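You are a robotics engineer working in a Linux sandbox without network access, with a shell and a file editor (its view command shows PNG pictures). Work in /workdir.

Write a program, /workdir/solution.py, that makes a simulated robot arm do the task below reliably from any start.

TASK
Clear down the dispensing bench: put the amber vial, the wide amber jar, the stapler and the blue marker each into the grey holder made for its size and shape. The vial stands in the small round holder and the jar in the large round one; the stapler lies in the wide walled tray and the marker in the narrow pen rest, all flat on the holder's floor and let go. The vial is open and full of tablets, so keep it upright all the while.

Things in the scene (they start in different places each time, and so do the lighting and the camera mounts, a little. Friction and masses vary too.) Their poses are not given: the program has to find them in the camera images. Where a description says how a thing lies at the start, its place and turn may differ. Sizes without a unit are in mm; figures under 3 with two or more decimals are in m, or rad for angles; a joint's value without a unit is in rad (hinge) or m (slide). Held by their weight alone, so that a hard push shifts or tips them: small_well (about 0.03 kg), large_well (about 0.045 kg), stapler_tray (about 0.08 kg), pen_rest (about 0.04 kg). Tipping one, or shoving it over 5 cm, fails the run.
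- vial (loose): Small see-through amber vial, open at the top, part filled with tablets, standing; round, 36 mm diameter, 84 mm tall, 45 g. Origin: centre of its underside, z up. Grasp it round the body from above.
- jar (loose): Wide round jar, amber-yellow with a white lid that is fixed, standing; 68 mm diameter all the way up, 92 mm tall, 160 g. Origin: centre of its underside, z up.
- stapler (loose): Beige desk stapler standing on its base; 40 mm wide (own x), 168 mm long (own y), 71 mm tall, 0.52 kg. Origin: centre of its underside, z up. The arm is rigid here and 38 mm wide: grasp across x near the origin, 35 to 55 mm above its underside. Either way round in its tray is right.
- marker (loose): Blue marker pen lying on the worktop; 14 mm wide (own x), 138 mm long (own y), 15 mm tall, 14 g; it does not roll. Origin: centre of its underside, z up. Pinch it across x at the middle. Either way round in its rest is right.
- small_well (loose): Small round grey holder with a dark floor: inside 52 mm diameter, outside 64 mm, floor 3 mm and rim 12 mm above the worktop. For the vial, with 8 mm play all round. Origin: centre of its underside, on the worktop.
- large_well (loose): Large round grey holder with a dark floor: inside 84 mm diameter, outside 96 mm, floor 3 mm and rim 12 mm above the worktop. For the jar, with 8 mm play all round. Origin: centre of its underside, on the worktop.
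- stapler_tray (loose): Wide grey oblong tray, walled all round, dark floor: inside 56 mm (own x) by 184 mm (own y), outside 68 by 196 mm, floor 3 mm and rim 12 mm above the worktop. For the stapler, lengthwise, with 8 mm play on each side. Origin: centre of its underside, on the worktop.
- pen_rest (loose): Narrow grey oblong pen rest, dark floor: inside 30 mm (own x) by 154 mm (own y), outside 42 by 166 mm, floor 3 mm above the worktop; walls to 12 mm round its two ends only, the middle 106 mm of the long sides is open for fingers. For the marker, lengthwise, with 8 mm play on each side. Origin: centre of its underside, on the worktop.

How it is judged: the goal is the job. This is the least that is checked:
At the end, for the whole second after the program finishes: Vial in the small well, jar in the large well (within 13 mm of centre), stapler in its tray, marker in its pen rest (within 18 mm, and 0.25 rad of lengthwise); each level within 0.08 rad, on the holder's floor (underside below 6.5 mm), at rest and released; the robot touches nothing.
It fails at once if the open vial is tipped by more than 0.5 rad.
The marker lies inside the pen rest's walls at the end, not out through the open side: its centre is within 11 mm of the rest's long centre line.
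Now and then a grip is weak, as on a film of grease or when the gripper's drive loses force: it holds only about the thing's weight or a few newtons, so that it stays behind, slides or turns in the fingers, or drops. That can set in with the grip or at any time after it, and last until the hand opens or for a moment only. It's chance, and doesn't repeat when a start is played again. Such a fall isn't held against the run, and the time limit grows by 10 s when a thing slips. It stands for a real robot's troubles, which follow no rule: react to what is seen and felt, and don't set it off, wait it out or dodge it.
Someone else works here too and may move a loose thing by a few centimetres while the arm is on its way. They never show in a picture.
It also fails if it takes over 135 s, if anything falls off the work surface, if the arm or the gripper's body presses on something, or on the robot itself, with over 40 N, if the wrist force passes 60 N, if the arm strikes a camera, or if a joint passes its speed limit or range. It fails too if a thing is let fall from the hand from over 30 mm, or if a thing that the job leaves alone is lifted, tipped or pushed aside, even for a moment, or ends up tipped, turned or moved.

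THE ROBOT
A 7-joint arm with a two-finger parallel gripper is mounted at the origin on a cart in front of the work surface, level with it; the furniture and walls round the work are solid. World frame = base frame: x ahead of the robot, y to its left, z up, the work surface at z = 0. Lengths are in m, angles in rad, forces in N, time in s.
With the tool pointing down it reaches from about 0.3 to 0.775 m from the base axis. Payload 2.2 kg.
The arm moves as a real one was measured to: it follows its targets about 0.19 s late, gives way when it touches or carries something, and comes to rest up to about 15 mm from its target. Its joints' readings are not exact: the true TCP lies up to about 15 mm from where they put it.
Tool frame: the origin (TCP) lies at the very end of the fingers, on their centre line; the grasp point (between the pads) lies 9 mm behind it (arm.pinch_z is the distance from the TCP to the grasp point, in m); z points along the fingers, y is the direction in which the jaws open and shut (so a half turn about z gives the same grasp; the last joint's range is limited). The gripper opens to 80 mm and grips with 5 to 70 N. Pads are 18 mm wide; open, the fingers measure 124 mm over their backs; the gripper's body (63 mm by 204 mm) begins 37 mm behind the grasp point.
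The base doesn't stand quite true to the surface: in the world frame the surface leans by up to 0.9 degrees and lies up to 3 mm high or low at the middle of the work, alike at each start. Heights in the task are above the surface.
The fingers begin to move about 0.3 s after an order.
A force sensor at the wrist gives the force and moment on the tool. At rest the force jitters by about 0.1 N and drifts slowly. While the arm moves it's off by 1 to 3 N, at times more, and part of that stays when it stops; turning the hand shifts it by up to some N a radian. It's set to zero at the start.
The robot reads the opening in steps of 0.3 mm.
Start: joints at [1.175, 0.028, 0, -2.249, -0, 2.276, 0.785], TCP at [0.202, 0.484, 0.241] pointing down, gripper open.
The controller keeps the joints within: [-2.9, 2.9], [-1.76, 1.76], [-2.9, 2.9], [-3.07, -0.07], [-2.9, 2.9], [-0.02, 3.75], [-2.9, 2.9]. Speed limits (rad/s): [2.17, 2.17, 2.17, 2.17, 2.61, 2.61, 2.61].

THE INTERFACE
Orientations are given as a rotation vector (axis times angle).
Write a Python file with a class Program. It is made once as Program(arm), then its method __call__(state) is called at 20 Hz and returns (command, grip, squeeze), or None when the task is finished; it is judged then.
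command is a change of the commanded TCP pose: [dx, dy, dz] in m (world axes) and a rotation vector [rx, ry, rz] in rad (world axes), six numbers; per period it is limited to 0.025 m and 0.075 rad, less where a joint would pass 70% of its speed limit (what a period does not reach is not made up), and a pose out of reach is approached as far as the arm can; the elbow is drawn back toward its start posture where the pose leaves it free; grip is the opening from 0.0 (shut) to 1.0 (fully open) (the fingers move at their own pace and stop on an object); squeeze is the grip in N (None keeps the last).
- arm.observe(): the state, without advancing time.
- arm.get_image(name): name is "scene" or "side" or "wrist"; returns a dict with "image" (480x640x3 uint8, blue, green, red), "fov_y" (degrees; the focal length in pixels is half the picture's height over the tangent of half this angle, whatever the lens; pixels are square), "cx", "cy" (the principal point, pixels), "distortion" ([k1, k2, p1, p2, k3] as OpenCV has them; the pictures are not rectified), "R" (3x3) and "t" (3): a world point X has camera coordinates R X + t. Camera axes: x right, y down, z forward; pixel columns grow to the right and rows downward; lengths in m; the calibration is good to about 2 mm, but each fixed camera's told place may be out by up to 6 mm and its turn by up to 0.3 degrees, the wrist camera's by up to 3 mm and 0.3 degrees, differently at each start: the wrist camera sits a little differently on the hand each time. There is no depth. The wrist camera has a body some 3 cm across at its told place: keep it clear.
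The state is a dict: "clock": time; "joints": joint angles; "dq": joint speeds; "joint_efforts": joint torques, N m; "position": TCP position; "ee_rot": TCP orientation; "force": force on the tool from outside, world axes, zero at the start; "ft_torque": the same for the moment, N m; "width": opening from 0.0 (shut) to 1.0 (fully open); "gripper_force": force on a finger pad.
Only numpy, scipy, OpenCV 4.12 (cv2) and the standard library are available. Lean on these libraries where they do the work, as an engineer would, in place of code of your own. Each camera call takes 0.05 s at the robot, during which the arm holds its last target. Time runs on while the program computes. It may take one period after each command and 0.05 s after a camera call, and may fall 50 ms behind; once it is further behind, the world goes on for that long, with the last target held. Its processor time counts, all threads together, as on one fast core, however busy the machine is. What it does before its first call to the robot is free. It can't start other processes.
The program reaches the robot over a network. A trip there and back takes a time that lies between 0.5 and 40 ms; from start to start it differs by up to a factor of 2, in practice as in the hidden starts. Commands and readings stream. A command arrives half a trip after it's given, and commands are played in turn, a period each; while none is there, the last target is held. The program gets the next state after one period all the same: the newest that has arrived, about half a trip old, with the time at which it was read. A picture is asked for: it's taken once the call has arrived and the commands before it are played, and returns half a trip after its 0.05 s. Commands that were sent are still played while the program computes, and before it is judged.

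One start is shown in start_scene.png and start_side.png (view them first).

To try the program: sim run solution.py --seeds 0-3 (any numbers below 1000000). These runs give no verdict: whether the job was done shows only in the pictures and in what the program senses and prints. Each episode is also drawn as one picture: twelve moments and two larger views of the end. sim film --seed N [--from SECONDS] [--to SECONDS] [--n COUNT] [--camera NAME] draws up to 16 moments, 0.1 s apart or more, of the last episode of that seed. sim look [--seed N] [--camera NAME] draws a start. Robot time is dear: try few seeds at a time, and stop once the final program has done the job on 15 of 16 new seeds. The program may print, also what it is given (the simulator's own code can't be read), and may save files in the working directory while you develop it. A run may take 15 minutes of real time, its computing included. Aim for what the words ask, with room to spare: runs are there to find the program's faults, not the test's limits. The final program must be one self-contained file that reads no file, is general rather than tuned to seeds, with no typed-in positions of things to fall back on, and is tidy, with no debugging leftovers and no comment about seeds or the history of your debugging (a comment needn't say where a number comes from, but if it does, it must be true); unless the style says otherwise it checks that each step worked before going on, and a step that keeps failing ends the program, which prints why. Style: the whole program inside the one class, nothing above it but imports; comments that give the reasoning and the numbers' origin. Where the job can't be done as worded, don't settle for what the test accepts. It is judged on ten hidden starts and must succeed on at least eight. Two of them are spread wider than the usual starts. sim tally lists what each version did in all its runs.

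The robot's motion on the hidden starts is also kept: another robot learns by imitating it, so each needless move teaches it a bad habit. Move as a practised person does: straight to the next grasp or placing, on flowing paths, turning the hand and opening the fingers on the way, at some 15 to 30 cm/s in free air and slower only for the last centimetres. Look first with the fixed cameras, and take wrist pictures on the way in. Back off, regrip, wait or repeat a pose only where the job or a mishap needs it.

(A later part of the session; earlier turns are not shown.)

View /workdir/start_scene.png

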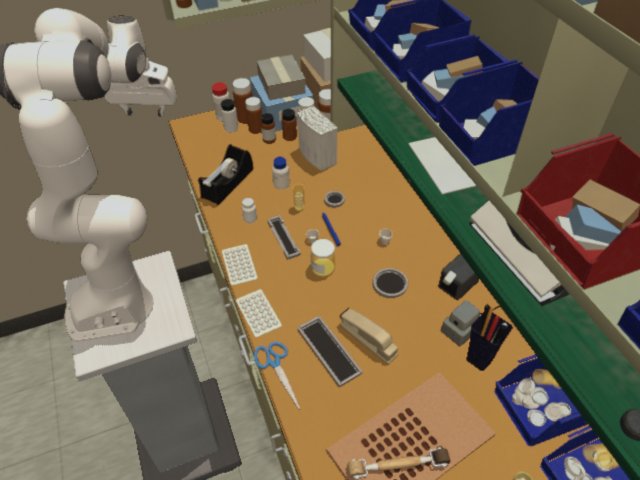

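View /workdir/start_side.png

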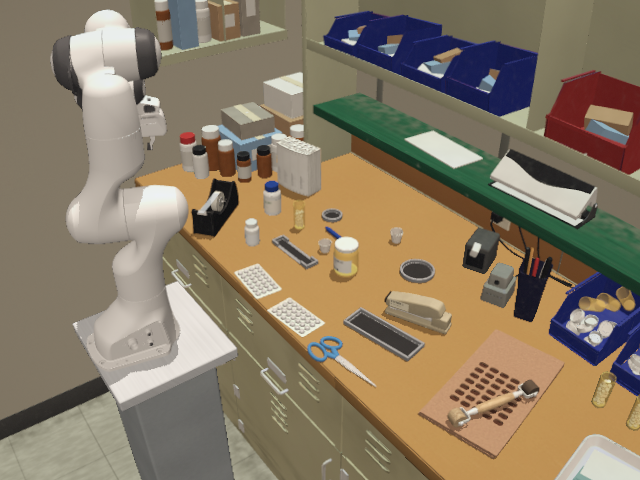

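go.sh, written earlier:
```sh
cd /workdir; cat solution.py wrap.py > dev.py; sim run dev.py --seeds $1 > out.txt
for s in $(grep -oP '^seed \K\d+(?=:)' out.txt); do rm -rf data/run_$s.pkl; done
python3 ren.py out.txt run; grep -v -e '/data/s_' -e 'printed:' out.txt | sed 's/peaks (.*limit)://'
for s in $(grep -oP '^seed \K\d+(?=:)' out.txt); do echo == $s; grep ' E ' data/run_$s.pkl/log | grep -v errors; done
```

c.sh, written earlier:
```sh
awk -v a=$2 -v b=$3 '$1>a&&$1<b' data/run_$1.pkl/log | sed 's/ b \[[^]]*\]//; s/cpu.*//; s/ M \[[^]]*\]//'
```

```bash
cd /workdir && wc solution.py && sed -n 1,480p solution.py
```

```bash
cd /workdir && sed -n '480,$p' solution.py | head -c 29000
```

```bash
cd /workdir && cat wrap.py go.sh c.sh show.py ed.py; sim tally
```

```text
 1158  8041 64733 solution.py
from collections import deque
from itertools import permutations
from types import SimpleNamespace

import cv2
import numpy as np
from scipy.ndimage import gaussian_filter1d
from scipy.spatial import KDTree
from scipy.spatial.transform import Rotation


class Program:
    """Puts the vial, jar, stapler and marker into their holders.

    The fixed cameras find everything roughly and map the clutter. On the way
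    in, known shapes are fitted to their outlines in wrist pictures. One Kalman
    filter turns those fits into poses, and learns the errors of the joint
    readings and the cameras as it goes. Each move is one smooth arch whose end
    follows the newest estimate.

    Everything is reckoned in the bench frame: the world frame with the lean
    taken out, so that the worktop is z = 0. A hand pose is (x, y, z, yaw,
    pitch, roll), yaw being the heading of the hand's camera side. The steps of
    the job are generators that yield one command a period.
    """

    class Failure(Exception):
        """The job can't go on."""

    class Mishap(Exception):
        """A step did not work, but can be tried again once `missing` is found."""

        def __init__(self, reason, missing=None):
            super().__init__(reason)
            self.missing = missing

    class WeakGrip(Mishap):
        """The pads lost force while the load could still be put back."""

    PERIOD = 0.05
    TRIES = 7
    DOWN = np.diag([1.0, -1.0, -1.0])
    FLOOR, RIM, PLAY = 0.003, 0.012, 0.008  # of every holder, from the task
    DELAY = 0.25  # from a command to the reading that shows it, fitted to logged moves
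    # Lower front edge of the shelf over the bench, triangulated from wrist
    # pictures and rounded toward the robot.
    SHELF_X, SHELF_Z = 0.785, 0.22
    # The filter's calibration states. Six more follow for each thing.
    JOINTS, LEAN, CALIBRATION = slice(0, 7), slice(7, 10), 28
    MOUNT = {"wrist": slice(10, 16), "scene": slice(16, 22), "side": slice(22, 28)}
    # Spread of a pose (x, y, z, two tilts, turn) that is known only to stand on
    # the worktop, and of one that may also be propped on a rim.
    STANDING = np.array([0.03, 0.03, 0.0007, 0.004, 0.004, 0.3])
    PROPPED = np.array([0.03, 0.03, 0.004, 0.08, 0.08, 0.3])

    def __init__(self, arm):
        cv2.setNumThreads(1)
        self.arm = arm
        self.things = []
        self.describe_things()
        size = self.CALIBRATION + 6 * len(self.things)
        # The joint offsets start from what a fit to wrist pictures of this arm
        # gave, but stay free. The other spreads are about half the stated limits.
        self.errors = np.zeros(self.CALIBRATION)
        self.errors[self.JOINTS] = [0, 0, 0.007, -0.007, 0.029, 0, -0.004]
        spread = np.r_[0.003, [0.008] * 6, 0.007, 0.007, 0.002, [0.0015] * 3, [0.003] * 3,
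                       ([0.004] * 3 + [0.003] * 3) * 2]
        self.cov = np.diag(np.pad(spread, (0, size - len(spread))) ** 2)
        self.held = self.white = None
        self.opening, self.squeeze = 0.08, 20.0
        self.pictured = -np.inf
        self.job = self.clear_bench()

    def __call__(self, state):
        self.state, self.clock = state, state["clock"]
        self.width = 0.08 * state["width"]
        error = self.sensitivity(state["position"]) @ self.errors
        axes = self.turn(*state["ee_rot"])
        self.hand = self.pose_of(self.turn(*error[3:]) @ axes, state["position"] + error[:3])
        self.misreading = self.pose_of(axes, state["position"]) - self.hand
        return next(self.job, None)

    # ------------------------------------------------------------------ shapes

    def describe_things(self):
        """Sizes are the task's. Outlines are unions of convex parts, in mm; their
        details were fitted to wrist pictures."""
        def rings(*rows):
            a = np.linspace(0, 2 * np.pi, 36, endpoint=False)
            return np.vstack([np.c_[r * np.cos(a), r * np.sin(a), 0 * a + z] for r, z in rows]) / 1000

        def mirrored(*rows):
            return np.array([(side * x, y, z) for x, y, z in rows for side in (-1, 1)]) / 1000

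        def box(x, y0, y1, z):
            return mirrored((x, y0, 0), (x, y1, 0), (x, y0, z), (x, y1, z))

        def add(name, width, length, height, parts, **more):
            is_round = length is None
            half = np.array([width, length or width]) / 2000
            grid = self.lattice(*(np.linspace(-h, h, int(h / 0.005) + 2) for h in half))
            plan = rings((width / 2, 0), (width / 4, 0))[::2, :2] if is_round else grid.reshape(-1, 2)
            first = self.CALIBRATION + 6 * len(self.things)
            self.things.append(SimpleNamespace(
                name=name, round=is_round, half=half, height=height / 1000, parts=parts,
                solid=[rings((width / 2, 0), (width / 2, height))] if is_round else parts,
                top=np.c_[plan, np.full(len(plan), height / 1000)], states=slice(first, first + 6),
                R=np.eye(3), p=np.zeros(3), spread=self.STANDING, seen=-np.inf, sure=False, **more))
            return self.things[-1]

        # Largest first: a small holder's pattern also fits part of a larger one.
        self.holders = tray, large, rest, small = [
            add("stapler tray", 68, 196, 12, [box(34, -98, 98, 11)]),
            add("large well", 96, None, 12, [rings((48, 0), (48, 10), (46, 12))]),
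            add("pen rest", 42, 166, 12,
                [box(21, -83, 83, 3), box(21, 53, 83, 11), box(21, -83, -53, 11)]),
            add("small well", 64, None, 12, [rings((32, 0), (32, 10), (29, 12))])]
        stapler = [box(19.5, -84, 78, 11), box(17, -84, 40, 38),
                   mirrored((17, 77.5, 42), (19.5, 72.5, 34), (19, 66, 52), (14.5, 30, 62), (14, -32, 71),
                            (19, -31, 65), (18, -54.5, 66), (15, -61, 63), (19.5, -72, 38))]
        marker = [mirrored((7, -68, 6), (7, 55, 6), (3.5, 69, 6), (5.5, -69, 11.5),
                           (5.5, 55, 11.5), (5.5, -69, 2), (5.5, 55, 2))]
        # "tip" is the height of the fingertips above the underside when grasped:
        # deep enough to survive a slide, with the palm 15 mm above the thing. Only
        # the vial's rim and the jar's lid are fitted, as the bodies are see-through.
        # The open vial is carried more gently than the rest.
        self.items = [
            add("vial", 36, None, 84, [rings((16.8, 83.5))],
                holder=small, mass=0.045, tip=0.053, squeeze=20.0, speed=0.2),
            add("jar", 68, None, 92, [rings((31.8, 82), (31.8, 89), (30, 92))],
                holder=large, mass=0.16, tip=0.061, squeeze=40.0, speed=0.25),
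            add("stapler", 40, 168, 71, stapler, holder=tray, mass=0.52, tip=0.040, squeeze=65.0, speed=0.25),
            add("marker", 14, 138, 15, marker, holder=rest, mass=0.014, tip=0.004, squeeze=20.0, speed=0.27)]
        self.vial, self.jar, self.stapler, self.marker = self.items
        for item in self.items:
            item.released, item.tries = None, 0

    def hand_boxes(self, opening):
        """The hand as boxes in the tool frame, z counted up from the fingertips:
        (centre x, half x, half y, bottom, top). Fingertips, finger backs, body,
        camera and wrist."""
        return np.array([(0, 0.010, opening / 2 + 0.013, 0, 0.018),
                         (0, 0.012, opening / 2 + 0.023, 0.018, 0.046),
                         (0, 0.032, 0.102, 0.046, 0.112),
                         (0.061, 0.030, 0.025, 0.074, 0.112),
                         (0, 0.055, 0.055, 0.112, 0.3)])

    # ---------------------------------------------------------------- geometry

    @staticmethod
    def ramp(value, zero, one):
        return np.clip((value - zero) / (one - zero), 0, 1)

    @staticmethod
    def lattice(*axes):
        return np.stack(np.meshgrid(*axes, indexing="ij"), -1)

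    @staticmethod
    def turn(*vector):
        return cv2.Rodrigues(np.array(vector, float))[0]

    def axes_of(self, pose):
        return Rotation.from_euler("ZYX", pose[3:]).as_matrix() @ self.DOWN

    def pose_of(self, axes, position):
        pose = np.r_[position, Rotation.from_matrix(axes @ self.DOWN).as_euler("ZYX")]
        # The hand works round yaw = pi/2, so the seam goes on the far side.
        pose[3] = (pose[3] + np.pi / 2) % (2 * np.pi) - np.pi / 2
        return pose

    def jacobian(self, point):
        """Of a point on the hand. The link table is the Franka Panda's, which
        reproduces this arm's reported TCP."""
        links = [(0, 0.333, 0), (0, 0, -1), (0, 0.316, 1), (0.0825, 0, 1),
                 (-0.0825, 0.384, -1), (0, 0, 1), (0.088, 0, 1)]
        frames = [np.eye(4)]
        for (a, d, sa), angle in zip(links, self.state["joints"]):
            ca, c, s = 1 - abs(sa), np.cos(angle), np.sin(angle)
            frames.append(frames[-1] @ [[c, -s, 0, a], [s * ca, c * ca, -sa, -d * sa],
                                        [s * sa, c * sa, ca, d * ca], [0, 0, 0, 1]])
        axes, origins = np.array(frames)[1:, :3, 2:].transpose(2, 0, 1)
        return np.c_[np.cross(axes, point - origins), axes].T

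    def sensitivity(self, point, on_arm=True):
        """How the calibration errors shift and turn a frame at this world point."""
        matrix = np.zeros((6, self.CALIBRATION))
        x, y, z = point - np.array([0.55, 0, 0])  # lean is about the middle of the reach
        matrix[:, self.LEAN] = [[0, z, 0], [-z, 0, 0], [y, -x, 1], [1, 0, 0], [0, 1, 0], [0, 0, 0]]
        if on_arm:
            matrix[:, self.JOINTS] = self.jacobian(point)
        return matrix

    # ------------------------------------------------------------------ filter

    def fuse(self, model, information, evidence, noise):
        """Kalman update in information form, as an outline can leave some of a
        pose's six freedoms open."""
        cross = self.cov @ model.T
        gain = cross @ np.linalg.inv(np.eye(6) + information @ (model @ cross + noise))
        change = gain @ evidence
        self.cov -= gain @ information @ cross.T
        self.cov = (self.cov + self.cov.T) / 2
        self.errors += change[:self.CALIBRATION]
        for thing in self.things:
            thing.p = thing.p + change[thing.states][:3]
            thing.R = self.turn(*change[thing.states][3:]) @ thing.R

    def relocate(self, thing, R, p, spread):
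        """Start a thing's estimate afresh, so its jump isn't blamed on calibration."""
        thing.R, thing.p, thing.spread = R, p, spread
        self.cov[thing.states] = self.cov[:, thing.states] = 0
        self.cov[thing.states, thing.states] = np.diag(spread ** 2)

    # ---------------------------------------------------------------- pictures

    def take(self, camera):
        """A picture as two colour ratios, which shadows leave alone: "pale" is 0 on
        the orange worktop, 1 on white or grey and more on blue; "amber" is 0 on all
        of the first two and rises on yellow."""
        shot = self.arm.get_image(camera)
        self.pictured = self.clock
        view = SimpleNamespace(
            wrist=camera == "wrist", told_R=shot["R"], told_place=-shot["R"].T @ shot["t"],
            focal=float(240 / np.tan(np.radians(shot["fov_y"]) / 2)),
            centre=np.float32([shot["cx"], shot["cy"]]), k1=float(shot["distortion"][0]))
        view.sensitivity = self.sensitivity(view.told_place, view.wrist)
        view.sensitivity[:, self.MOUNT[camera]] = np.kron(np.eye(2), shot["R"].T)
        self.aim(view)
        # Four grey levels are added to keep the ratios calm in the dark.
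        blue, view.green, red = cv2.split(cv2.GaussianBlur(np.float32(shot["image"]), (3, 3), 0.6) + 4)
        pale, amber = blue / red, view.green / red
        b, g = pale[::6, ::6], amber[::6, ::6]
        # The wrist camera's colours are much stronger: its worktop has a blue/red of
        # 0.02 to 0.14, against 0.4 to 0.5 in the fixed cameras.
        orange = (b < (0.2 if view.wrist else 0.56)) & (g > 0.55) & (g < 0.85)
        b0, g0, view.level = (float(np.median(m[orange] if orange.any() else m))
                              for m in (b, g, view.green[::6, ::6]))
        if view.wrist and self.white is None:
            # In the first picture the open fingers' white flanks give the light's colour.
            self.white = float(np.median([pale[420:440, 50:80], pale[420:440, 495:525]]))
        view.pale = (pale - b0) / max((self.white if view.wrist else 1) - b0, 0.3)
        view.amber = amber - g0 - (pale - b0) * ((1 - g0) / max(1 - b0, 0.3))
        view.masks = {}
        return view

    def aim(self, view):
        error = view.sensitivity @ self.errors
        view.R, view.place = view.told_R @ self.turn(*-error[3:]), view.told_place + error[:3]

    @staticmethod
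    def project(view, points):
        """Pixels of points. These lenses have only the first radial term, and doing
        it here spares the Jacobians that cv2.projectPoints always computes."""
        local = np.float32((points - view.place).reshape(-1, 3) @ view.R.T)
        depth = np.maximum(local[:, 2], 0.01)
        x, y = local[:, 0] / depth, local[:, 1] / depth
        scale = view.focal * (1 + view.k1 * np.minimum(x * x + y * y, 1.3))
        return (np.c_[x * scale, y * scale] + view.centre).reshape(*points.shape[:-1], 2)

    @staticmethod
    def sample(image, pixels, outside=0):
        return cv2.remap(image, np.float32(pixels), None, cv2.INTER_LINEAR, borderValue=outside)

    def silhouette(self, view, solids):
        mask = np.zeros((480, 640), np.uint8)
        for points in solids:
            hull = cv2.convexHull(np.int32(self.project(view, points).round()))
            cv2.fillConvexPoly(mask, hull, 1)
            cv2.polylines(mask, [hull], True, 1, 8 if view.wrist else 4)
        return mask

    def hidden(self, view, thing):
        """Where the hand or another item spoils the view of a thing's outline."""
        if not view.masks:
            solids = [self.lattice([x - dx, x + dx], [-dy, dy], [-low, -high]).reshape(-1, 3)
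                      for x, dx, dy, low, high in self.hand_boxes(self.width)[2:] if not view.wrist]
            # In the pictures the pads bulge 4 mm into the opening.
            solids += [np.array([(x, side * (self.width / 2 + y), -z) for x in (-0.01, 0.01)
                                 for y, z in ((-0.004, 0), (0.012, 0), (-0.004, 0.018), (0.03, 0.046),
                                              (0.004, 0.046))]) for side in (-1, 1)]
            axes, place = self.hand_in(view)
            view.masks["hand"] = self.silhouette(view, [s @ axes.T + place for s in solids])
            if view.wrist:
                view.masks["hand"][448:] = 1  # the gripper's body
            for item in self.items:
                R, p = self.pose_in(view, item)
                view.masks[item.name] = self.silhouette(view, [s @ R.T + p for s in item.solid])
        return np.maximum.reduce([mask for name, mask in view.masks.items() if name != thing.name])

    def hand_in(self, view):
        """The hand's frame when a picture was taken; the last state is a little older."""
        if not view.wrist:
            return self.axes_of(self.hand), self.hand[:3]
        axes, place = self.hand_from_camera
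        return view.R.T @ axes, view.R.T @ place + view.place

    def pose_in(self, view, thing):
        if thing is not self.held:
            return thing.R, thing.p
        axes, place = self.hand_in(view)
        return axes @ self.grip_R, axes @ self.grip_p + place

    def calibrate_wrist(self):
        """Find the camera's seat on the hand from the open pads, dark against the
        floor at the start: each pad's innermost column and lowest row. The nominal
        pixels are means over many mountings."""
        view = self.take("wrist")
        pixels, normals, misses = [], [], []
        for side, column, row, inset in ((1, 167.1, 433.2, 38), (-1, 428.9, 434.4, 28)):
            start = round(column - 30 * side)
            strip = view.green[360:410, start::side][:, :60]
            pad, floor = np.median(strip[25:, :8]), np.median(strip[:, -8:])
            dark = self.ramp(view.green, 0.75 * floor + 0.25 * pad, 0.25 * floor + 0.75 * pad - 1)
            reach = np.sort(dark[360:410, start::side][:, :60].sum(1))[-12:].mean()
            inner = start + side * (reach - 0.5)
            middle = round(inner - side * inset)
            lowest = 399.5 + np.median(np.minimum.accumulate(dark[400:450, middle - 6:middle + 7]).sum(0))
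            pixels += [(column, 385), (middle, row)]
            normals += [(1, 0), (0, 1)]
            misses += [inner - column, lowest - row]
        if np.abs(misses).max() < 18:  # 3 mm and 0.3 degrees can't explain more
            rays = np.c_[(pixels - view.centre) / view.focal, np.ones(4)]
            depths = np.array([0.100, 0.091] * 2)  # of the pad's middle and upper edge
            points = rays * depths[:, None] @ view.R + view.place
            slope = -self.edge_jacobian(view, points, np.array(normals), view.place)
            model = np.zeros((6, len(self.cov)))
            model[:, self.MOUNT["wrist"]] = view.sensitivity[:, self.MOUNT["wrist"]]
            self.fuse(model, slope.T @ slope, slope.T @ misses, 0)
            self.aim(view)
        self.hand_from_camera = view.R @ self.axes_of(self.hand), view.R @ (self.hand[:3] - view.place)

    # ------------------------------------------------- searching the whole bench

    def survey(self):
        """Find all eight things and map the clutter with the fixed cameras."""
        views = [self.take("scene"), self.take("side")]
        self.calibrate_wrist()
        cells = self.lattice(np.arange(0.29, 0.84, 0.007), np.arange(-0.6, 0.55, 0.007)).reshape(-1, 2)
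        self.clutter = np.c_[cells, np.full(len(cells), 0.2)]
        # First those that can hide the rest, then the holders, whose outlines bring the
        # two cameras into agreement for the slender things.
        for thing in (self.jar, self.stapler, *self.holders, self.marker, self.vial):
            self.find(views, thing)
        for view in views:
            self.carve(view)
        # Slivers under three cells wide are only the fringes of the known things.
        plan = self.clutter[:, :2]
        cores = plan[KDTree(plan).query_ball_point(plan, 0.011, return_length=True) == 9]
        self.clutter = self.clutter[KDTree(cores).query(plan)[0] < 0.015]

    def find(self, views, thing):
        """Correlate the thing's footprint with top views of its colour, made at the
        heights where that colour shows. Each cue is (colour, heights, weight, a band
        of distances from the outline that should have the colour, one that shouldn't).
        The colour limits were read off pictures in varied light."""
        step, ramp = 0.003, self.ramp
        grid = self.lattice(np.arange(0.26, 0.86, step), np.arange(-0.62, 0.52, step), [0.0])[:, :, 0]
        tops = votes = 0
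        for view in views:
            self.aim(view)
            pale, light = view.pale, view.green / view.level
            if thing is self.marker:
                cues = [(ramp(pale, 0.9, 1.35) * ramp(light, 0.9, 0.75), [0.008], 1, (-1, 0), (0.006, 0.016))]
            elif thing is self.jar:
                lid = ramp(pale, 0.4, 0.65) * ramp(light, 1.22, 1.42)
                body = ramp(view.amber, 0.012, 0.04) * ramp(pale, 0.5, 0.3)
                cues = [(lid, [0.09], 0.8, (-1, 0), (0.006, 0.016)), (body, [0.02], 0.3, (-1, 0), (0.012, 0.024))]
            elif thing is self.stapler:
                beige = ramp(pale, 0.1, 0.22) * ramp(pale, 0.72, 0.55)
                cues = [(beige * ramp(light, 0.65, 0.8), [0.015, 0.035], 0.6, (-1, 0), (0.012, 0.024)),
                        (beige * ramp(light, 1.05, 1.22), [0.05], 0.6, (-1, 0), (0.012, 0.024))]
            elif thing is self.vial:
                amber = ramp(view.amber, 0.012, 0.04) * ramp(pale, 0.5, 0.3) * ramp(light, 0.4, 0.55)
                amber[self.silhouette(view, [self.jar.solid[0] + self.jar.p]) > 0] = 0.2
                cues = [(amber, [0.008, 0.02, 0.035, 0.06, 0.075], 1.5, (-1, 0), (0.01, 0.024))]
            else:
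                grey = ramp(pale, 0.08, 0.22) * ramp(pale, 1.9, 1.3)
                cues = [(grey * ramp(light, 0.74, 0.58), [0.008], 0.6, (-1, -0.008), (-0.002, 0.012)),
                        (grey * ramp(light, 1.16, 1), [0.008], 0.4, (-0.012, 0), (0.005, 0.015))]
            # Where the jar or stapler blocks one camera, the other decides.
            blocked = self.silhouette(view, [part @ item.R.T + item.p for item in (self.jar, self.stapler)
                                             if item is not thing for part in item.solid])
            vote = 1 - np.float32(0.8) * self.sample(blocked, self.project(view, grid + (0, 0, thing.height / 2)))
            votes += vote
            tops += vote * np.array([np.mean([self.sample(colour, self.project(view, grid + (0, 0, z)))
                                              for z in heights], 0) for colour, heights, *_ in cues])
        # Only what the arm can reach counts.
        allowed = (np.hypot(grid[..., 0], grid[..., 1]) < 0.8) & (grid[..., 0] > 0.33)
        tops /= votes
        is_holder = any(thing is holder for holder in self.holders)
        if is_holder:
            # A dark patch half as large again as the tray is some piece of clutter.
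            _, labels, stats, _ = cv2.connectedComponentsWithStats(np.uint8(tops[0] > 0.4))
            large = (stats[labels, cv2.CC_STAT_AREA] * step ** 2 > 0.02) & (labels > 0)
            allowed &= cv2.dilate(np.uint8(large), np.ones((7, 7))) == 0
            for other in self.holders:
                if other.sure and other is not thing:
                    allowed &= self.outside(other, grid) > 0.012
        cells = int((thing.half.max() + 0.025) / step)
        window = self.lattice(*[np.arange(-cells, cells + 1) * step] * 2)
        results = []
        for yaw in [0] if thing.round else np.linspace(-np.pi / 2, np.pi / 2, 24, endpoint=False):
            distance = self.from_outline(thing, window @ self.turn(0, 0, yaw)[:2, :2])
            score = 0
            for top, (_, _, weight, *bands) in zip(tops, cues):
                on, off = (np.float32((distance > low) & (distance <= high)) for low, high in bands)
                score += cv2.filter2D(top, -1, weight * (on / on.sum() - off / off.sum()))
            _, best, _, (j, i) = cv2.minMaxLoc(score, np.uint8(allowed))
            results.append((best, yaw, i, j))
        best, yaw, i, j = max(results)
        self.relocate(thing, self.turn(0, 0, yaw), grid[i, j].copy(), thing.spread)
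        # Something half hidden stays a guess. A holder must also fit its outline; an
        # item in plain view scores over 0.5, and other things at most some 0.45.
        if is_holder:
            for view in views:
                self.track(view, thing, search=0.02)
        elif best > 0.48:
            self.confirm(thing)
        return best

    def confirm(self, thing):
        if not thing.sure:
            thing.sure = True
            self.clutter = self.clutter[self.outside(thing, self.clutter) > 0.012]

    @staticmethod
    def from_outline(thing, local):
        """Signed distance from the footprint, of points in the thing's own frame."""
        if thing.round:
            return np.hypot(local[..., 0], local[..., 1]) - thing.half[0]
        return np.maximum(abs(local[..., 0]) - thing.half[0], abs(local[..., 1]) - thing.half[1])

    def outside(self, thing, points):
        return self.from_outline(thing, (points - thing.p) @ thing.R)

    def carve(self, view):
        """The clutter is a set of columns (x, y, height). Each is cut down to the
        lowest level through which a camera has seen bare worktop."""
        bare = np.uint8((view.pale < 0.12) & (view.amber > -0.08))
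        bare = cv2.erode(bare, np.ones((9, 9) if view.wrist else (3, 3), np.uint8))
        levels = np.arange(0.008, 0.2, 0.012)
        points = self.clutter[:, None] * (1, 1, 0) + levels[:, None] * (0, 0, 1)
        self.aim(view)
        free = self.sample(bare, self.project(view, points)) > 0
        self.clutter[:, 2] = np.minimum(self.clutter[:, 2], np.where(free, levels, 1).min(1))
        self.clutter = self.clutter[self.clutter[:, 2] > levels[0]]

    # --------------------------------------------------------- fitting outlines

    def colour_of(self, view, thing):
        """A map that falls by about 1 from the thing to its surroundings."""
        if thing is self.vial:
            return 12 * view.amber
        if thing is self.stapler:
            beige = np.minimum(self.ramp(view.pale, 0.15, 0.38), self.ramp(view.pale, 0.91, 0.75))
            return beige * self.ramp(view.green / view.level, 0.36, 0.52)  # without its black nose
        if thing is self.marker:
            return self.ramp(view.pale, 1.2, 2.0)
        return self.ramp(view.pale, 0.1, 0.6 if view.wrist else 0.45)

    def outline(self, view, thing, R, p, count):
        """Points on the model's silhouette and their outward normals in the picture."""
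        hulls = []
        for part in thing.parts:
            corners = part @ R.T + p
            pixels = self.project(view, corners)
            order = cv2.convexHull(pixels, returnPoints=False)[:, 0]
            order = np.append(order, order[0])
            sides = np.diff(pixels[order], axis=0)
            lengths = np.hypot(*sides.T) + 1e-6
            normals = sides[:, ::-1] * (1, -1) / lengths[:, None]
            # Short sides get more than their share: a long thing's ends matter.
            hulls.append((corners[order], np.append(0, np.cumsum(lengths ** 0.7)), normals,
                          (pixels[order[:-1]] * normals).sum(1)))
        spacing = max(hull[1][-1] for hull in hulls) / count
        found = []
        for hull in hulls:
            corners, run, normals, _ = hull
            side, share = np.divmod(np.interp(np.arange(0, run[-1] - 1e-3, spacing), run, range(len(run))), 1)
            side = side.astype(int)
```

```text
            side = side.astype(int)
            points = corners[side] + (corners[side + 1] - corners[side]) * share[:, None]
            keep, pixels = np.ones(len(points), bool), self.project(view, points)
            for other in hulls:
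                if other is not hull:
                    keep &= (pixels @ other[2].T - other[3]).max(1) > -0.3
            found.append(np.hstack([points, normals[side]])[keep])
        return np.hsplit(np.vstack(found), [3])

    @staticmethod
    def edge_jacobian(view, points, normals, pivot):
        """Pixels along each normal per shift of the points and turn about the pivot."""
        local = (points - view.place) @ view.R.T
        along = np.c_[normals, -(normals * local[:, :2]).sum(1) / local[:, 2]]
        along = along * view.focal / local[:, 2:] @ view.R
        return np.hstack([along, np.cross(points - pivot, along)])

    def fit(self, view, thing, colour, hidden, start_R, start_p, prior):
        """Pull the outline onto the nearest edges, looking less far each round.
        Returns None if too little of it is in view."""
        R, p, moved = start_R, start_p, np.zeros(6)
        for reach in (14, 8, 4, 3) if view.wrist else (5, 3, 3):
            points, normals = self.outline(view, thing, R, p, 90)
            pixels = self.project(view, points)
            visible = self.sample(hidden, pixels[None], 1)[0] == 0
            if visible.mean() < 0.15:
                return None
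            points, normals, pixels = points[visible], normals[visible], pixels[visible]
            steps = np.arange(-reach - 3, reach + 4)
            v = self.sample(colour, (pixels[:, None] + normals[:, None] * steps[:, None]).clip(0, (639, 479)))
            if thing is self.vial:  # its rim is a thin line, not a step
                edge = v[:, 3:-3] - 0.3 * v[:, :-6] - 0.7 * v[:, 6:]
            else:
                edge = (v[:, 1:-5] + v[:, 2:-4] - v[:, 4:-2] - v[:, 5:-1]) / 2
            at = (edge * (1 - 0.4 * abs(steps[3:-3]) / reach)).argmax(1).clip(1, 2 * reach - 1)
            before, peak, after = np.take_along_axis(edge, at[:, None] + (-1, 0, 1), 1).T
            miss = at - reach + np.clip((after - before) / np.maximum(4 * peak - 2 * (before + after), 1e-3), -1, 1)
            slope, change = self.edge_jacobian(view, points, normals, p), np.zeros(6)
            for scale in (reach, reach / 2, reach / 3):
                weight = (peak > 0.3) / (1 + ((miss - slope @ change) / scale) ** 2) ** 2
                weighted = slope.T * weight / (reach / 3) ** 2
                change = np.linalg.solve(weighted @ slope + prior, weighted @ miss - prior @ moved)
            moved += change
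            R, p = self.turn(*moved[3:]) @ start_R, start_p + moved[:3]
        miss -= slope @ change
        good = normals[(peak > 0.3) & (abs(miss) < (3 if thing is self.stapler else 2))]
        # Quality is the share of edges that agree in the worst direction, so that a
        # long thing can't pass on its sides alone.
        shares = np.linalg.solve(normals.T @ normals + 0.5 * np.eye(2), good.T @ good)
        return SimpleNamespace(R=R, p=p, visible=visible.mean(), quality=np.linalg.eigvals(shares).real.min(),
                               information=weighted @ slope, pull=weighted @ miss)

    def candidates(self, view, thing, colour, hidden, radius):
        """The likeliest poses within a radius of where the thing is thought to be.
        A wide search, as after a fall, also tries every turn."""
        span = np.arange(-radius, radius + 1e-6, 0.005)
        shifts = self.lattice(span, span, [0.0]).reshape(-1, 3)
        turns = np.arange(-10, 11) * 0.15 if radius > 0.07 else np.arange(-2, 3) * 0.13
        gap = 6 if view.wrist else 2  # pixels: a little over half a step of the grid
        if thing is self.vial:
            square = np.ones((7, 7), np.uint8)
            colour = np.minimum(cv2.dilate(cv2.morphologyEx(colour, cv2.MORPH_TOPHAT, square), square), 0.7)
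        results = []
        for yaw in [0] if thing.round else turns:
            R = self.turn(0, 0, yaw) @ thing.R
            points, normals = self.outline(view, thing, R, thing.p, 36)
            pixels = self.project(view, points + shifts[:, None])
            visible = self.sample(hidden, pixels, 1) == 0
            if thing is self.vial:
                pixels += gap * normals
            step = self.sample(colour, pixels - gap * normals) - self.sample(colour, pixels + gap * normals, 1)
            score = np.float32((step.clip(0) * visible).sum(1) / np.maximum(visible.sum(1), 0.7 * len(points)))
            peaks = score == cv2.dilate(score.reshape(len(span), -1), np.ones((3, 3))).ravel()
            results += [(score[k], R, thing.p + shifts[k]) for k in np.argsort(-score * peaks)[:3]]
        poses = [result[1:] for result in sorted(results, key=lambda result: -result[0])[:3]]
        if thing is self.stapler or thing is self.marker:  # their two ends differ
            poses = poses[:2] + [(R @ self.turn(0, 0, np.pi), p) for R, p in poses[:2]]
        return poses

    def track(self, view, thing, search=0.0):
        """Update a thing that rests on the bench. If it isn't where it was, search
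        round about: somebody may have moved it. Returns whether it was seen."""
        self.aim(view)
        pixel = self.project(view, thing.p + (0, 0, thing.height))
        if (abs(pixel - (320, 225)) > (330, 235) + np.float32(1000 * search)).any():
            return False
        maps = self.colour_of(view, thing), self.hidden(view, thing)
        prior = np.diag((thing.spread + (0, 0, 0.002, 0.005, 0.005, 0)) ** -2)
        fits = [self.fit(view, thing, *maps, thing.R, thing.p, prior)]
        known = np.isfinite(thing.seen)
        if search and not (known and fits[0] and fits[0].quality > 0.65):
            fits += [self.fit(view, thing, *maps, R, p, prior) for R, p in self.candidates(view, thing, *maps, search)]
        # Confirming a pose takes less of the outline than claiming a new one.
        fits = [fit for fit in fits if fit and fit.quality > 0.5 and fit.visible * fit.quality >
                (0.22 if known and np.linalg.norm(fit.p - thing.p) < 0.005 else 0.42)]
        if not fits:
            return False
        # A turn end for end has to be clearly better to be believed.
        fit = max(fits, key=lambda fit: fit.quality * np.sqrt(fit.visible) + 0.06 * fit.R[:, 1] @ thing.R[:, 1])
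        # The fit measures the thing against the camera, so it bears on both.
        lever = np.eye(6)
        lever[:3, 3:] = np.cross(fit.p - view.place, np.eye(3))
        model = np.zeros((6, len(self.cov)))
        model[:, :self.CALIBRATION], model[:, thing.states] = -lever @ view.sensitivity, np.eye(6)
        # A picture's edges share the model's faults, so they count as 2 pixels off,
        # and the pose as a whole as 0.5 mm and 4 mrad.
        information, noise = fit.information / 4, np.diag([0.0005] * 3 + [0.004] * 3) ** 2
        jump = (fit.p - thing.p)[:2]
        expected = (model @ self.cov @ model.T + np.linalg.inv(information + prior) + 4 * noise)[:2, :2]
        if jump @ np.linalg.solve(expected, jump) > 12 or fit.R[:, 1] @ thing.R[:, 1] < 0.997 and not thing.round:
            self.relocate(thing, fit.R, fit.p, thing.spread)
            if thing.spread is self.STANDING:
                thing.R, thing.p = self.turn(0, 0, np.arctan2(fit.R[1, 0], fit.R[0, 0])), fit.p * (1, 1, 0)
        offset = np.r_[fit.p - thing.p, Rotation.from_matrix(fit.R @ thing.R.T).as_rotvec()]
        if thing.round:
            offset[3:] = np.cross(thing.R[:, 2], fit.R[:, 2])
        self.fuse(model, information, information @ offset + fit.pull / 4,
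                  noise + np.diag([0, 0, 0, 0, 0, thing.round]))
        # Let the newest, nearest views count most.
        self.cov[thing.states, thing.states] += np.diag([0.0003, 0.0003, 0, 0, 0, 0.002]) ** 2
        thing.seen = self.clock
        self.confirm(thing)
        return True

    def track_held(self, view):
        """See how the load sits: it can slide between the pads and swing about them."""
        item = self.held
        axes, place = self.hand_in(view)
        frame = np.kron(np.eye(2), axes)
        spread = np.array([0.001, 0.0005, 0.008, 0.005, 0.01 if item.round else 0.2, 0.005])
        prior = frame @ np.diag(spread ** -2) @ frame.T
        hidden = np.zeros((480, 640), np.uint8)
        hidden[448 if item is self.vial else 350 if item is self.jar else 335:] = 1  # amber shows even against the fingers
        if item is self.jar:
            hidden[:448, 185:410] = 0
        maps = self.colour_of(view, item), hidden
        pads = np.array([0, 0, -self.arm.pinch_z])
        guesses = [(0, 0), (0.008, 0), (0.016, 0)]
        guesses += [] if item.round else [(0, -0.15), (0, 0.15), (0, -0.3), (0, 0.3)]
        best = None
        for slide, swing in guesses:
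            swung = self.turn(0, swing, 0)
            p = swung @ (self.grip_p - pads) + pads + (0, 0, slide)
            fit = self.fit(view, item, *maps, axes @ swung @ self.grip_R, axes @ p + place, prior)
            if fit and fit.quality > (best.quality + 0.1 if best else 0.5):
                best = fit
                if fit.quality > 0.65:
                    break
        if best:
            R, p = axes.T @ best.R, axes.T @ (best.p - place)
            # Only part of the load shows, so small changes are likelier noise than slip.
            if np.linalg.norm(item.top @ (R - self.grip_R).T + p - self.grip_p, axis=1).max() > 0.005:
                self.grip_R, self.grip_p = R, p
        return best

    def glance(self, target):
        """One picture on the way: the wrist's, or a fixed camera's while the load
        hides its holder from the wrist."""
        camera = self.cameras[0]
        view = self.take(camera)
        if view.wrist and self.held:
            self.track_held(view)
        for holder in self.holders:
            if holder is not target:
                nudged = any(item.holder is holder and self.unchecked(item) for item in self.items)
                self.track(view, holder, search=0.02 * nudged if holder.sure else 0.04)
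        if target and not self.track(view, target, search=0.055):
            if self.held and np.linalg.norm((target.p - self.hand[:3])[:2]) < 0.12:
                self.cameras.rotate(-1)
        for item in self.items if view.wrist else ():
            if self.unchecked(item):
                self.track(view, item, search=0.02)
        for item in self.waiting() if view.wrist else ():
            # A bystander counts only when in plain view, above the fingers.
            if item is not target and (abs(self.project(view, item.p + (0, 0, item.height)) - (320, 185)) < (270, 140)).all():
                self.track(view, item, search=0.055)
        self.carve(view)

    # ---------------------------------------------------------------- planning

    def waiting(self):
        return [item for item in self.items if item is not self.held and item.released is None]

    def obstacles(self, but=()):
        """Columns (x, y, height) of the clutter and of the things on the bench."""
        return np.vstack([self.clutter] + [thing.top @ thing.R.T + thing.p for thing in self.things
                                           if not any(thing is other for other in (self.held, *but))])

    @staticmethod
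    def gaps(poses, boxes, columns):
        """Level distance of columns from the hand's boxes, as [pose, box, column]."""
        dx, dy = (np.float32(columns[:, k] - poses[:, k, None]) for k in (0, 1))
        c, s = np.float32([np.cos(poses[:, 3:4]), np.sin(poses[:, 3:4])])
        middle, half_x, half_y = np.float32(boxes.T[:3, :, None])
        return np.maximum(abs((c * dx + s * dy)[:, None] - middle) - half_x, abs(s * dx - c * dy)[:, None] - half_y)

    def clearance(self, item, poses, columns):
        """Room left round the open hand at each of some poses in one place."""
        columns = columns[np.hypot(*(columns[:, :2] - poses[0, :2]).T) < 0.14]
        boxes = self.hand_boxes(self.opening_for(item))
        above = poses[:, 2, None, None] + boxes[:, 3, None] - columns[:, 2]
        return np.maximum(self.gaps(poses, boxes, columns), above).min((1, 2), initial=0.03)

    def past_shelf(self, poses):
        """How far the hand reaches under the shelf's edge, with 10 mm to spare."""
        c, s = np.cos(poses[:, 3]), np.sin(poses[:, 3])
        return poses[:, 0] + np.maximum(0.032 * abs(c) + 0.102 * abs(s), 0.091 * c) + 0.01 - self.SHELF_X

    @staticmethod
    def opening_for(item):
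        return min(0.08, 2 * item.half[0] + 0.022)

    def stances(self, item, site):
        """Hand poses that hold the item at a site: itself, or its holder."""
        yaws = np.arange(-0.6, 3.7, 0.1) if item.round else (
            np.arctan2(site.R[1, 1], site.R[0, 1]) + np.pi * np.arange(-1, 3))
        # Pointing down, the last joint stands at pi/4 + bearing - yaw.
        yaws = yaws[(abs(np.pi / 4 + np.arctan2(site.p[1], site.p[0]) - yaws) < 2.65) & (abs(yaws - np.pi / 2) < 2.4)]
        place = site.p + site.R[:, 2] * (item.tip + (site is item.holder) * self.FLOOR)
        return np.array([(*place, yaw, 0, 0) for yaw in yaws])

    def best_yaw(self, item, site, near):
        """Room comes first, up to 2 cm; then the least turning. The camera is kept to
        the left, where the long things want it and it hides nothing from the others."""
        poses = self.stances(item, site)
        room = self.clearance(item, poses, self.obstacles(but=(item, site)))
        room = np.minimum(room, 0.01 - self.past_shelf(poses))
        cost = 150 * np.maximum(0.02 - room, 0) + abs(poses[:, 3] - near) + 0.7 * abs(poses[:, 3] - np.pi / 2)
        return poses[cost.argmin(), 3]

    def crowding(self, item, site, other, other_site):
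        """How far another item intrudes on the 12 mm that the hand wants at a site."""
        columns = other.top @ other_site.R.T + other_site.p + (0, 0, (other_site is not other) * self.FLOOR)
        poses = self.stances(item, site)
        return max(0, 0.012 - self.clearance(item, poses, columns).max())

    def blocker(self, item, sites):
        """Another item that leaves the hand under 3 mm at one of these sites, if any."""
        return next((other for other in self.items for site in sites if other is not item and other.sure
                     and self.crowding(item, site, other, other) > 0.009), None)

    def parking_spot(self, item, avoid):
        """The nearest free spot that is out of the hand's reach from some sites."""
        spots = self.lattice(np.arange(0.4, 0.69, 0.02), np.arange(-0.42, 0.3, 0.02), [0.0]).reshape(-1, 3)
        for site in avoid:
            spots = spots[self.outside(item, site.p - spots + item.p) > 0.125]
        columns = self.obstacles(but=[item])
        for spot in sorted(spots, key=lambda spot: np.linalg.norm(spot - item.p)):
            if self.outside(item, columns - spot + item.p).min() > 0.025:
                return SimpleNamespace(p=spot, R=item.R)
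        raise self.Failure(f"there is nowhere to stand the {item.name} aside")

    def next_item(self, todo):
        """The first of the shortest round in which no tall thing, waiting or already
        put away, is in the way of the 204 mm wide hand."""
        crowding = {(item.name, other.name, done): sum(
            self.crowding(item, site, other, other.holder if done else other) for site in (item, item.holder))
            for item in todo for other in todo if other is not item for done in (False, True)}

        def cost(order):
            stops = [self.hand[:3]] + [site.p for item in order for site in (item, item.holder)]
            legs = np.linalg.norm(np.diff(stops, axis=0), axis=1)
            # The first leg counts extra, so that a thing at hand isn't left for later.
            # What isn't found for sure goes last, as the work may uncover it.
            doubt = not (order[0].sure and order[0].holder.sure)
            return legs.sum() + 0.5 * legs[0] + doubt + 100 * sum(
                crowding[a.name, b.name, j < i] * (1 + (j < i)) for i, a in enumerate(order) for j, b in enumerate(order) if i != j)
        return min(permutations(todo), key=cost)[0]

    def crossing(self, goal, opening):
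        """Poses from above the hand to above the goal that clear all between, each with
        the share of the crossing done as a seventh number."""
        start, boxes = self.target, self.hand_boxes(max(opening, self.width))
        if self.held:
            corners = np.vstack(self.held.solid) @ self.grip_R.T + self.grip_p
            boxes = np.vstack([boxes, (0, *abs(corners[:, :2]).max(0), -corners[:, 2].max(), 0)])
        share = np.linspace(0, 1, 31)
        hump = np.sin(np.pi * share)
        line = start + share[:, None] * (goal - start)
        chord = (goal - start)[:2]
        distance = np.linalg.norm(chord)
        # What still waits on the bench may have been moved unseen, so it gets 3 cm more.
        columns = np.vstack([self.obstacles()] + [
            item.top[::2] @ item.R.T + item.p + 0.03 * np.array(side) for item in self.waiting()
            for side in ((1, 0, 0), (0, 1, 0), (-1, 0, 0), (0, -1, 0))])
        columns = columns[np.linalg.norm(columns[:, None, :2] - line[::3, :2], axis=2).min(1) < 0.2]
        ways = []
        # A load goes low, where a slip does least harm, and rather curves a little
        # round a thing than climbs over it.
        for bow in (0, -0.1, 0.1, -0.2, 0.2) if self.held else (0,):
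            way = line.copy()
            way[:, :2] += bow * min(1, 0.4 / (distance + 1e-6)) * hump[:, None] * (-chord[1], chord[0])
            # Whatever comes within 18 mm is cleared by 24 mm.
            below = ((self.gaps(way, boxes, columns) < 0.018) * np.float32(columns[:, 2])).max(2, initial=self.RIM)
            need = (below - boxes[:, 3]).max(1) + 0.024
            # The empty hand stays high enough for the camera to see a whole thing.
            need = np.maximum(need, 0 if self.held else 0.07)
            need[[0, -1]] = np.maximum(need[[0, -1]], (start[2], goal[2]))
            if self.held:
                # Straight up until the fingers would be past its top: should it stay
                # behind, they mustn't sweep it over.
                need[0] = max(need[0], self.held.height + 0.022)
            # A taut string over the needed heights: their upper convex hull.
            corners = np.float32(np.c_[np.r_[share, 0, 1], np.r_[need, -1, -1]])
            taut = np.sort(cv2.convexHull(corners, returnPoints=False)[:, 0])[:-2]
            way[:, 2] = np.interp(share, share[taut], need[taut]) + min(distance, 0.3) * hump * (
                0.02 if self.held else 0.08)
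            strays = bow and (way[15, 0] < 0.38 or np.hypot(*way[:, :2].T).max() > 0.75)
            ways.append((way[:, 2].mean() + 0.07 * abs(bow) + strays, way))
        return np.c_[min(ways, key=lambda entry: entry[0])[1], share]

    def route(self, goal, crossing):
        """Up, over and down as one smooth path, in steps of 2 mm."""
        path = np.vstack([np.r_[self.target, 0], *crossing, np.r_[goal, 1]])
        run = np.r_[0, np.cumsum(self.strides(path) + 1e-9)]
        even = np.linspace(0, run[-1], int(run[-1] / 0.002) + 3)
        path = np.array([np.interp(even, run, column) for column in path.T]).T
        # The body, whose top is 112 mm up, may go under the shelf only when low.
        ceiling = self.SHELF_Z - 0.112
        path[1:-1, 0] -= (np.maximum(self.past_shelf(path), 0) * self.ramp(path[:, 2], ceiling - 0.022, ceiling))[1:-1]
        # Round the corners over some 12 mm; mirroring the ends keeps them in place.
        path = np.pad(path, ((24, 24), (0, 0)), "reflect", reflect_type="odd")
        return gaussian_filter1d(path, 6, axis=0)[24:-24]

    @staticmethod
    def strides(path):
        """Step lengths, a radian counting as 0.2 m so that turns keep to 1.4 rad/s."""
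        return np.linalg.norm(np.diff(path[:, :6], axis=0) * (1, 1, 1, 0.2, 0.2, 0.2), axis=1)

    def timetable(self, path, speed):
        """Times along a path: within 0.8 m/s2 along and across it, and easing down to
        25 mm/s over the last centimetres."""
        strides, most = self.strides(path) + 1e-9, 0.8
        run = np.r_[0, np.cumsum(strides)]
        bend = np.linalg.norm(np.gradient(np.gradient(path[:, :3], run, axis=0), run, axis=0), axis=1)
        squared = np.minimum(np.minimum(speed, 0.025 + 3 * (run[-1] - run)) ** 2, most / (bend + 1e-6))
        squared[0] = 0
        gain = 2 * most * run
        squared = np.minimum(np.minimum.accumulate(squared - gain) + gain,
                             np.minimum.accumulate((squared + gain)[::-1])[::-1] - gain)
        speeds = np.sqrt(np.maximum(squared, 1e-6))
        return np.r_[0, np.cumsum(2 * strides / (speeds[1:] + speeds[:-1]))]

    # ------------------------------------------------------------------ motion

    def start_servo(self):
        self.target, self.last_target = self.hand.copy(), self.hand.copy()
        self.sent = self.hand + self.misreading
        self.velocity, self.bias, self.drift, self.off_course = np.zeros((4, 6))
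        self.acceleration, self.friction = np.zeros(3), np.zeros(7)
        self.meant = deque([self.hand] * 2, 2)
        self.history = deque(maxlen=20)

    def feed_forward(self, jacobian):
        """How far the command must lead the target for the arm's springs to overcome
        damping, dry friction, inertia and the load. The coefficients were fitted to
        logged moves. Only their ratios could be, so a newton counts as about 0.5."""
        velocity = (self.target - self.last_target) / self.PERIOD
        self.acceleration += 0.6 * (np.clip((velocity - self.velocity)[:3] / self.PERIOD, -1, 1) - self.acceleration)
        self.velocity, self.last_target = velocity, self.target.copy()
        speeds = np.linalg.pinv(jacobian) @ np.r_[velocity[:3] + self.acceleration * self.PERIOD / 2, 0, 0, velocity[3]]
        # Dry friction keeps its sign at rest and turns over within 4 mrad.
        self.friction = np.clip(self.friction + speeds * self.PERIOD / 0.002, -1, 1)
        force = 1.2 * self.acceleration
        if self.held:
            force += 0.5 * self.held.mass * (self.acceleration + (0, 0, 9.81))
        torque = (speeds * (1.1, 4.7, 2.9, 3.6, 3.5, 1.2, 0.5) + jacobian[:3].T @ force
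                  + self.friction * (0.14, 0.41, 0.18, 0.52, 0.4, 0.61, 0.16))
        stiffness = np.diag([40, 30, 50, 25, 35, 25, 10]) + jacobian.T * np.repeat([205, 4.6], 3) @ jacobian
        lead = jacobian @ np.linalg.solve(stiffness, torque)
        return np.r_[lead[:3], (lead[3:] @ self.turn(0, 0, self.target[3]))[::-1]]

    def command(self, learn=1.0):
        """The command that steers for self.target. What the arm still falls short by
        is learnt and sent on top, mostly while slow, as at speed it can't be told from
        lag. `learn` turns that off along the axes where the hand is in contact."""
        # The last command was played in the last period, whatever pause came before.
        self.history += [(self.clock - back * self.PERIOD, *pose) for back, pose in zip((1.9, 1), self.meant)]
        times, *meant = np.array(self.history).T
        past = np.array([np.interp(self.clock - self.DELAY + np.linspace(-0.14, 0.14, 5), times, column)
                         for column in meant])
        rate = (past[:, -1] - past[:, 0]) / 0.28
        # The arm smooths over the stalls that pictures cause, and so must its model.
        self.drift = past @ np.array([1, 2, 3, 2, 1]) / 9 - self.hand - self.bias
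        # The network's share of the delay is known only to some 25 ms.
        self.off_course = np.maximum(abs(self.drift) - 0.025 * abs(rate), 0)
        trust = np.full(6, 1 / (1 + (rate[0] ** 2 + rate[1] ** 2 + (0.1 * rate[3]) ** 2) / 0.08 ** 2))
        trust[2] = 1 / (1 + rate[:3] @ rate[:3] / 0.04 ** 2)
        limit = np.repeat([0.025, 0.06], 3)
        self.bias = np.clip(self.bias + 0.22 * trust * learn * self.drift, -limit, limit)
        jacobian = self.jacobian(self.state["position"])
        lead = self.feed_forward(jacobian) + self.misreading
        want = self.target + self.bias + lead
        turn = Rotation.from_matrix(self.axes_of(want) @ self.axes_of(self.sent).T).as_rotvec()
        step = np.r_[(want - self.sent)[:3], turn]
        # Stay inside the controller's limits, which would silently drop the excess.
        share = 1 / max(1, np.linalg.norm(step[:3]) / 0.024, np.linalg.norm(turn) / 0.072,
                        abs(np.linalg.pinv(jacobian) @ step).max() / 0.066)
        self.sent = self.sent + share * (want - self.sent)
        self.meant.append(self.sent - lead)
        return step * share, self.opening / 0.08, self.squeeze

    def halt(self, height):
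        """Stop pressing down: from now on aim for this height."""
        self.target[2] = self.last_target[2] = height
        self.friction *= 0

    def travel(self, goal, site=None, entry=0.0, opening=None, direct=False):
        """Go to goal(), which follows what the pictures show of the site. The last
        `entry` metres down are a close fit: they are begun only once the hand is
        lined up on a fresh sighting. Returns whether it ended early on a touch."""
        opening = self.opening if opening is None else opening
        path = self.route(goal(), [] if direct else self.crossing(goal(), opening))
        times = self.timetable(path, self.held.speed if self.held else 0.29)
        gate = times[np.flatnonzero((path[:, 2] >= path[-1, 2] + entry) | (path[:, 6] < 0.99)).max(initial=0)]
        self.cameras = deque(["wrist", "scene", "side"])
        self.forces = deque(maxlen=16)
        time, crossed, waited, pace = 0.0, 0.0, 0.0, 1.0
        shift, glide = np.zeros((2, 6))
        while time < times[-1]:
            self.check_grip()
            if site and self.held and crossed < 0.1 and self.grip_is_weak() and self.near_pickup():
                raise self.WeakGrip(f"the grip on the {self.held.name} is weak")
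            if self.bearing() > 3.5 and crossed > 0.97:
                return True
            # Each picture stalls the commands, so they are taken only where they tell:
            # on the way in, on leaving an item just put down, and now and then of a load.
            arriving = site and gate - 0.8 < time < gate + 0.1
            leaving = 0.5 < time < 1.2 and any(map(self.unchecked, self.items))
            carrying = self.held and 0.55 < time < gate
            if self.clock - self.pictured > (0.36 if arriving or leaving else 0.7 if carrying else np.inf):
                self.glance(site)
                blocker = site and self.blocker(self.held or site, [site])
                if blocker and not self.held:
                    raise self.Mishap(f"the {blocker.name} is in the way")
            lacking = goal() - path[-1, :6] - shift
            fastest = np.repeat([0.12, 0.8], 3)
            glide += 0.5 * (np.clip(5 * lacking, -fastest, fastest) - glide)
            shift += glide * self.PERIOD
            # What is lacking shrinks as the gate nears, so only the rest counts.
            ahead = max(gate - time, 0)
            astray = abs(lacking) * np.exp(-5 * ahead) + self.off_course * (ahead < 0.1)
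            # If no camera can see the tray past the stapler, an older sighting must do.
            ready = site is None or (np.hypot(*astray[:2]) + 0.05 * astray[3] * (not site.round) < 0.005 and
                                     self.clock - site.seen < 0.8 + 5 * waited * (self.held is self.stapler))
            if ready or time > gate:
                pace = min(1.0, pace + 0.25)
            else:
                pace = min(1.0, ahead / 0.2)
                waited += self.PERIOD * (1 - pace)
                if waited > 2:
                    raise self.Mishap(f"couldn't line up on the {site.name}", site)
            time += pace * self.PERIOD
            *pose, crossed = (np.interp(time, times, column) for column in path.T)
            self.target = pose + shift * min(1.0, 2 * crossed)
            if crossed > 0.1:  # clear of whatever was just let go
                self.opening = opening
            yield self.command()
        return False

    def bearing(self):
        """How hard something bears up on the hand, over the sensor's recent level."""
        self.forces.append(self.state["force"][2])
        return self.forces[-1] - np.median(self.forces)

    def check_grip(self):
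        """The fingers close in as soon as the load leaves them."""
        item = self.held
        if item and self.width < 2 * item.half[0] - 0.007:
            self.put_down(0)
            item.seen = -np.inf
            raise self.Mishap(f"the {item.name} slipped out of the fingers", item)

    def grip_is_weak(self):
        """A sound grip reads within a few percent of the squeeze asked for."""
```

```text

import time as _t, os, pickle
Base=Program
class Program(Base):
    def __init__(s,arm):
        s.dir='/workdir/data/s_%d.pkl'%int(_t.time()*1e6); os.mkdir(s.dir); print(s.dir)
        s.f=open(s.dir+'/log','w',buffering=1); s.n=0; s.rec=[]
        np.set_printoptions(precision=1,suppress=True,linewidth=250)
        class A:
            pinch_z=arm.pinch_z
            def get_image(_,n):
                c=arm.get_image(n); s.n+=1; s.shot=c; return c
        super().__init__(A())
    def L(s,*a): print('%.2f'%s.clock,*a,file=s.f)
    def V(s,v,k=1000): return '['+' '.join('%.1f'%(x*k) for x in v)+']'
    def __call__(s,st):
        t=_t.process_time(); r=super().__call__(st); t=_t.process_time()-t
        if hasattr(s,'bias'): s.L('T',s.V(s.hand),'tg',s.V(s.target[:4]),'b',s.V(s.bias),'dr',s.V(s.drift[:4]),'F',s.V(st['force'],1),'M',s.V(st['ft_torque'][:2]),'w %.1f/%.0f g %.1f cpu %d'%(s.width*1000,s.opening*1000,st['gripper_force'],t*1000))
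        if r is not None and hasattr(s,'bias'): s.rec.append((st,s.hand,s.sent,s.target.copy(),s.held.mass if s.held else 0))
        if r is None: pickle.dump(s.rec,open(s.dir+'/rec','wb'))
        if r is None: s.L('E errors',s.V(s.errors))
        return r
    def take(s,c):
        v=super().take(c); v.n=s.n; v.name=c
        pickle.dump((s.shot,v.R,v.place,[(t.name,*(s.pose_in(v,t))) for t in s.things],s.state,s.held and s.held.name),open(s.dir+'/im%03d'%s.n,'wb')); return v
    def fit(s,v,t,*a):
        f=super().fit(v,t,*a); s.q.append('%.2f/%.2f'%(f.quality,f.visible) if f else '-'); return f
    def track(s,v,t,search=0.):
        s.q=[]; p=t.p; r=super().track(v,t,search)
        if search or r: s.L('V' if search else 'v',v.n,v.name,t.name,r,s.V(t.p),s.V(Rotation.from_matrix(t.R).as_rotvec()),'d',s.V(t.p-p),*s.q)
        if r and getattr(t,'released',None): s.L('E check',t.name,s.V((t.p-t.holder.p)@t.holder.R),'tilt %.3f'%np.arccos(min(1,t.R[2,2])),'yaw %.3f'%(0 if t.round else t.R[:,0]@t.holder.R[:,1]),s.in_place(t))
        return r
    def track_held(s,v):
        s.q=[]; b=super().track_held(v); ax,pl=s.hand_in(v)
        s.L('H',v.n,s.V(s.grip_p),s.V(s.grip_R[:2,2]),b and (s.V(ax.T@(b.p-pl)),s.V((ax.T@b.R)[:2,2])),*s.q); return b
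    def travel(s,*a,**k):
        r=yield from super().travel(*a,**k); s.L('e arrived',r); return r
for _n in ('pick','place','look_for','withdraw','let_go','put_back'):
    def _w(s,i,*a,_n=_n):
        s.L('e',_n,i.name)
        try: return (yield from getattr(Base,_n)(s,i,*a))
        except s.Mishap as m: s.L('E MISHAP',m); raise
    setattr(Program,_n,_w)
cd /workdir; cat solution.py wrap.py > dev.py; sim run dev.py --seeds $1 > out.txt
for s in $(grep -oP '^seed \K\d+(?=:)' out.txt); do rm -rf data/run_$s.pkl; done
python3 ren.py out.txt run; grep -v -e '/data/s_' -e 'printed:' out.txt | sed 's/peaks (.*limit)://'
for s in $(grep -oP '^seed \K\d+(?=:)' out.txt); do echo == $s; grep ' E ' data/run_$s.pkl/log | grep -v errors; done
awk -v a=$2 -v b=$3 '$1>a&&$1<b' data/run_$1.pkl/log | sed 's/ b \[[^]]*\]//; s/cpu.*//; s/ M \[[^]]*\]//'
import sys
from util import *
from solution import Program
from off import Arm
p=Program(Arm(None)); L=[]
for a in sys.argv[1:]:
  s,ns=a.split(':')
  for n in ns.split(','):
    c,R,C,th,st,held=pickle.load(open(f'data/run_{s}.pkl/im%03d'%int(n),'rb')); im=c['image'].copy(); c=dict(c,R=R,t=-R@C)
    for t,(nm,Rt,pt) in zip(p.things,th):
        for V in t.parts:
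            W=V@Rt.T+pt
            if ((W-C)@R[2]).min()>.02 and abs(proj(c,pt)-300).max()<600: cv2.polylines(im,[cv2.convexHull(np.int32(proj(c,W).round()))],True,(0,255,0))
    cv2.putText(im,f'{s}:{n} t={st["clock"]:.2f}',(5,20),0,.7,(255,255,255),2); L.append(im)
while len(L)%3: L.append(L[0]*0)
cv2.imwrite('a.png',np.vstack([np.hstack(L[i:i+3]) for i in range(0,len(L),3)]))
def rep(*pairs,f='solution.py'):
    t=open(f).read()
    for a,b in zip(pairs[::2],pairs[1::2]):
        assert t.count(a)==1,(t.count(a),a); t=t.replace(a,b)
    open(f,'w').write(t)
version 1, probe0.py: 74 runs, on seeds 0-71; peak wrist force 0 N, highest fall 0 mm
version 2, probe1.py: 3 runs, on seeds 10,20,23; peak wrist force 1 N, highest fall 0 mm
version 3, probe1.py: 3 runs, on seeds 10,20,23; peak wrist force 1 N, highest fall 0 mm
version 4, probe2.py: 1 runs, on seeds 10; peak wrist force 4 N, highest fall 0 mm
version 5, dev.py: 1 runs, on seeds 10; peak wrist force 9 N, highest fall 1 mm
version 6, probe3.py: 1 runs, on seeds 10; peak wrist force 1 N, highest fall 0 mm
version 7, dev.py: 4 runs, on seeds 1,10,20,23; peak wrist force 8 N, highest fall 6 mm
version 8, dev.py: 4 runs, on seeds 0,9,17,23; peak wrist force 11 N, highest fall 0 mm
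version 9, dev.py: 6 runs, on seeds 35,45,56,60,65,71; peak wrist force 14 N, highest fall 0 mm
The program as it stands hasn't run.
```

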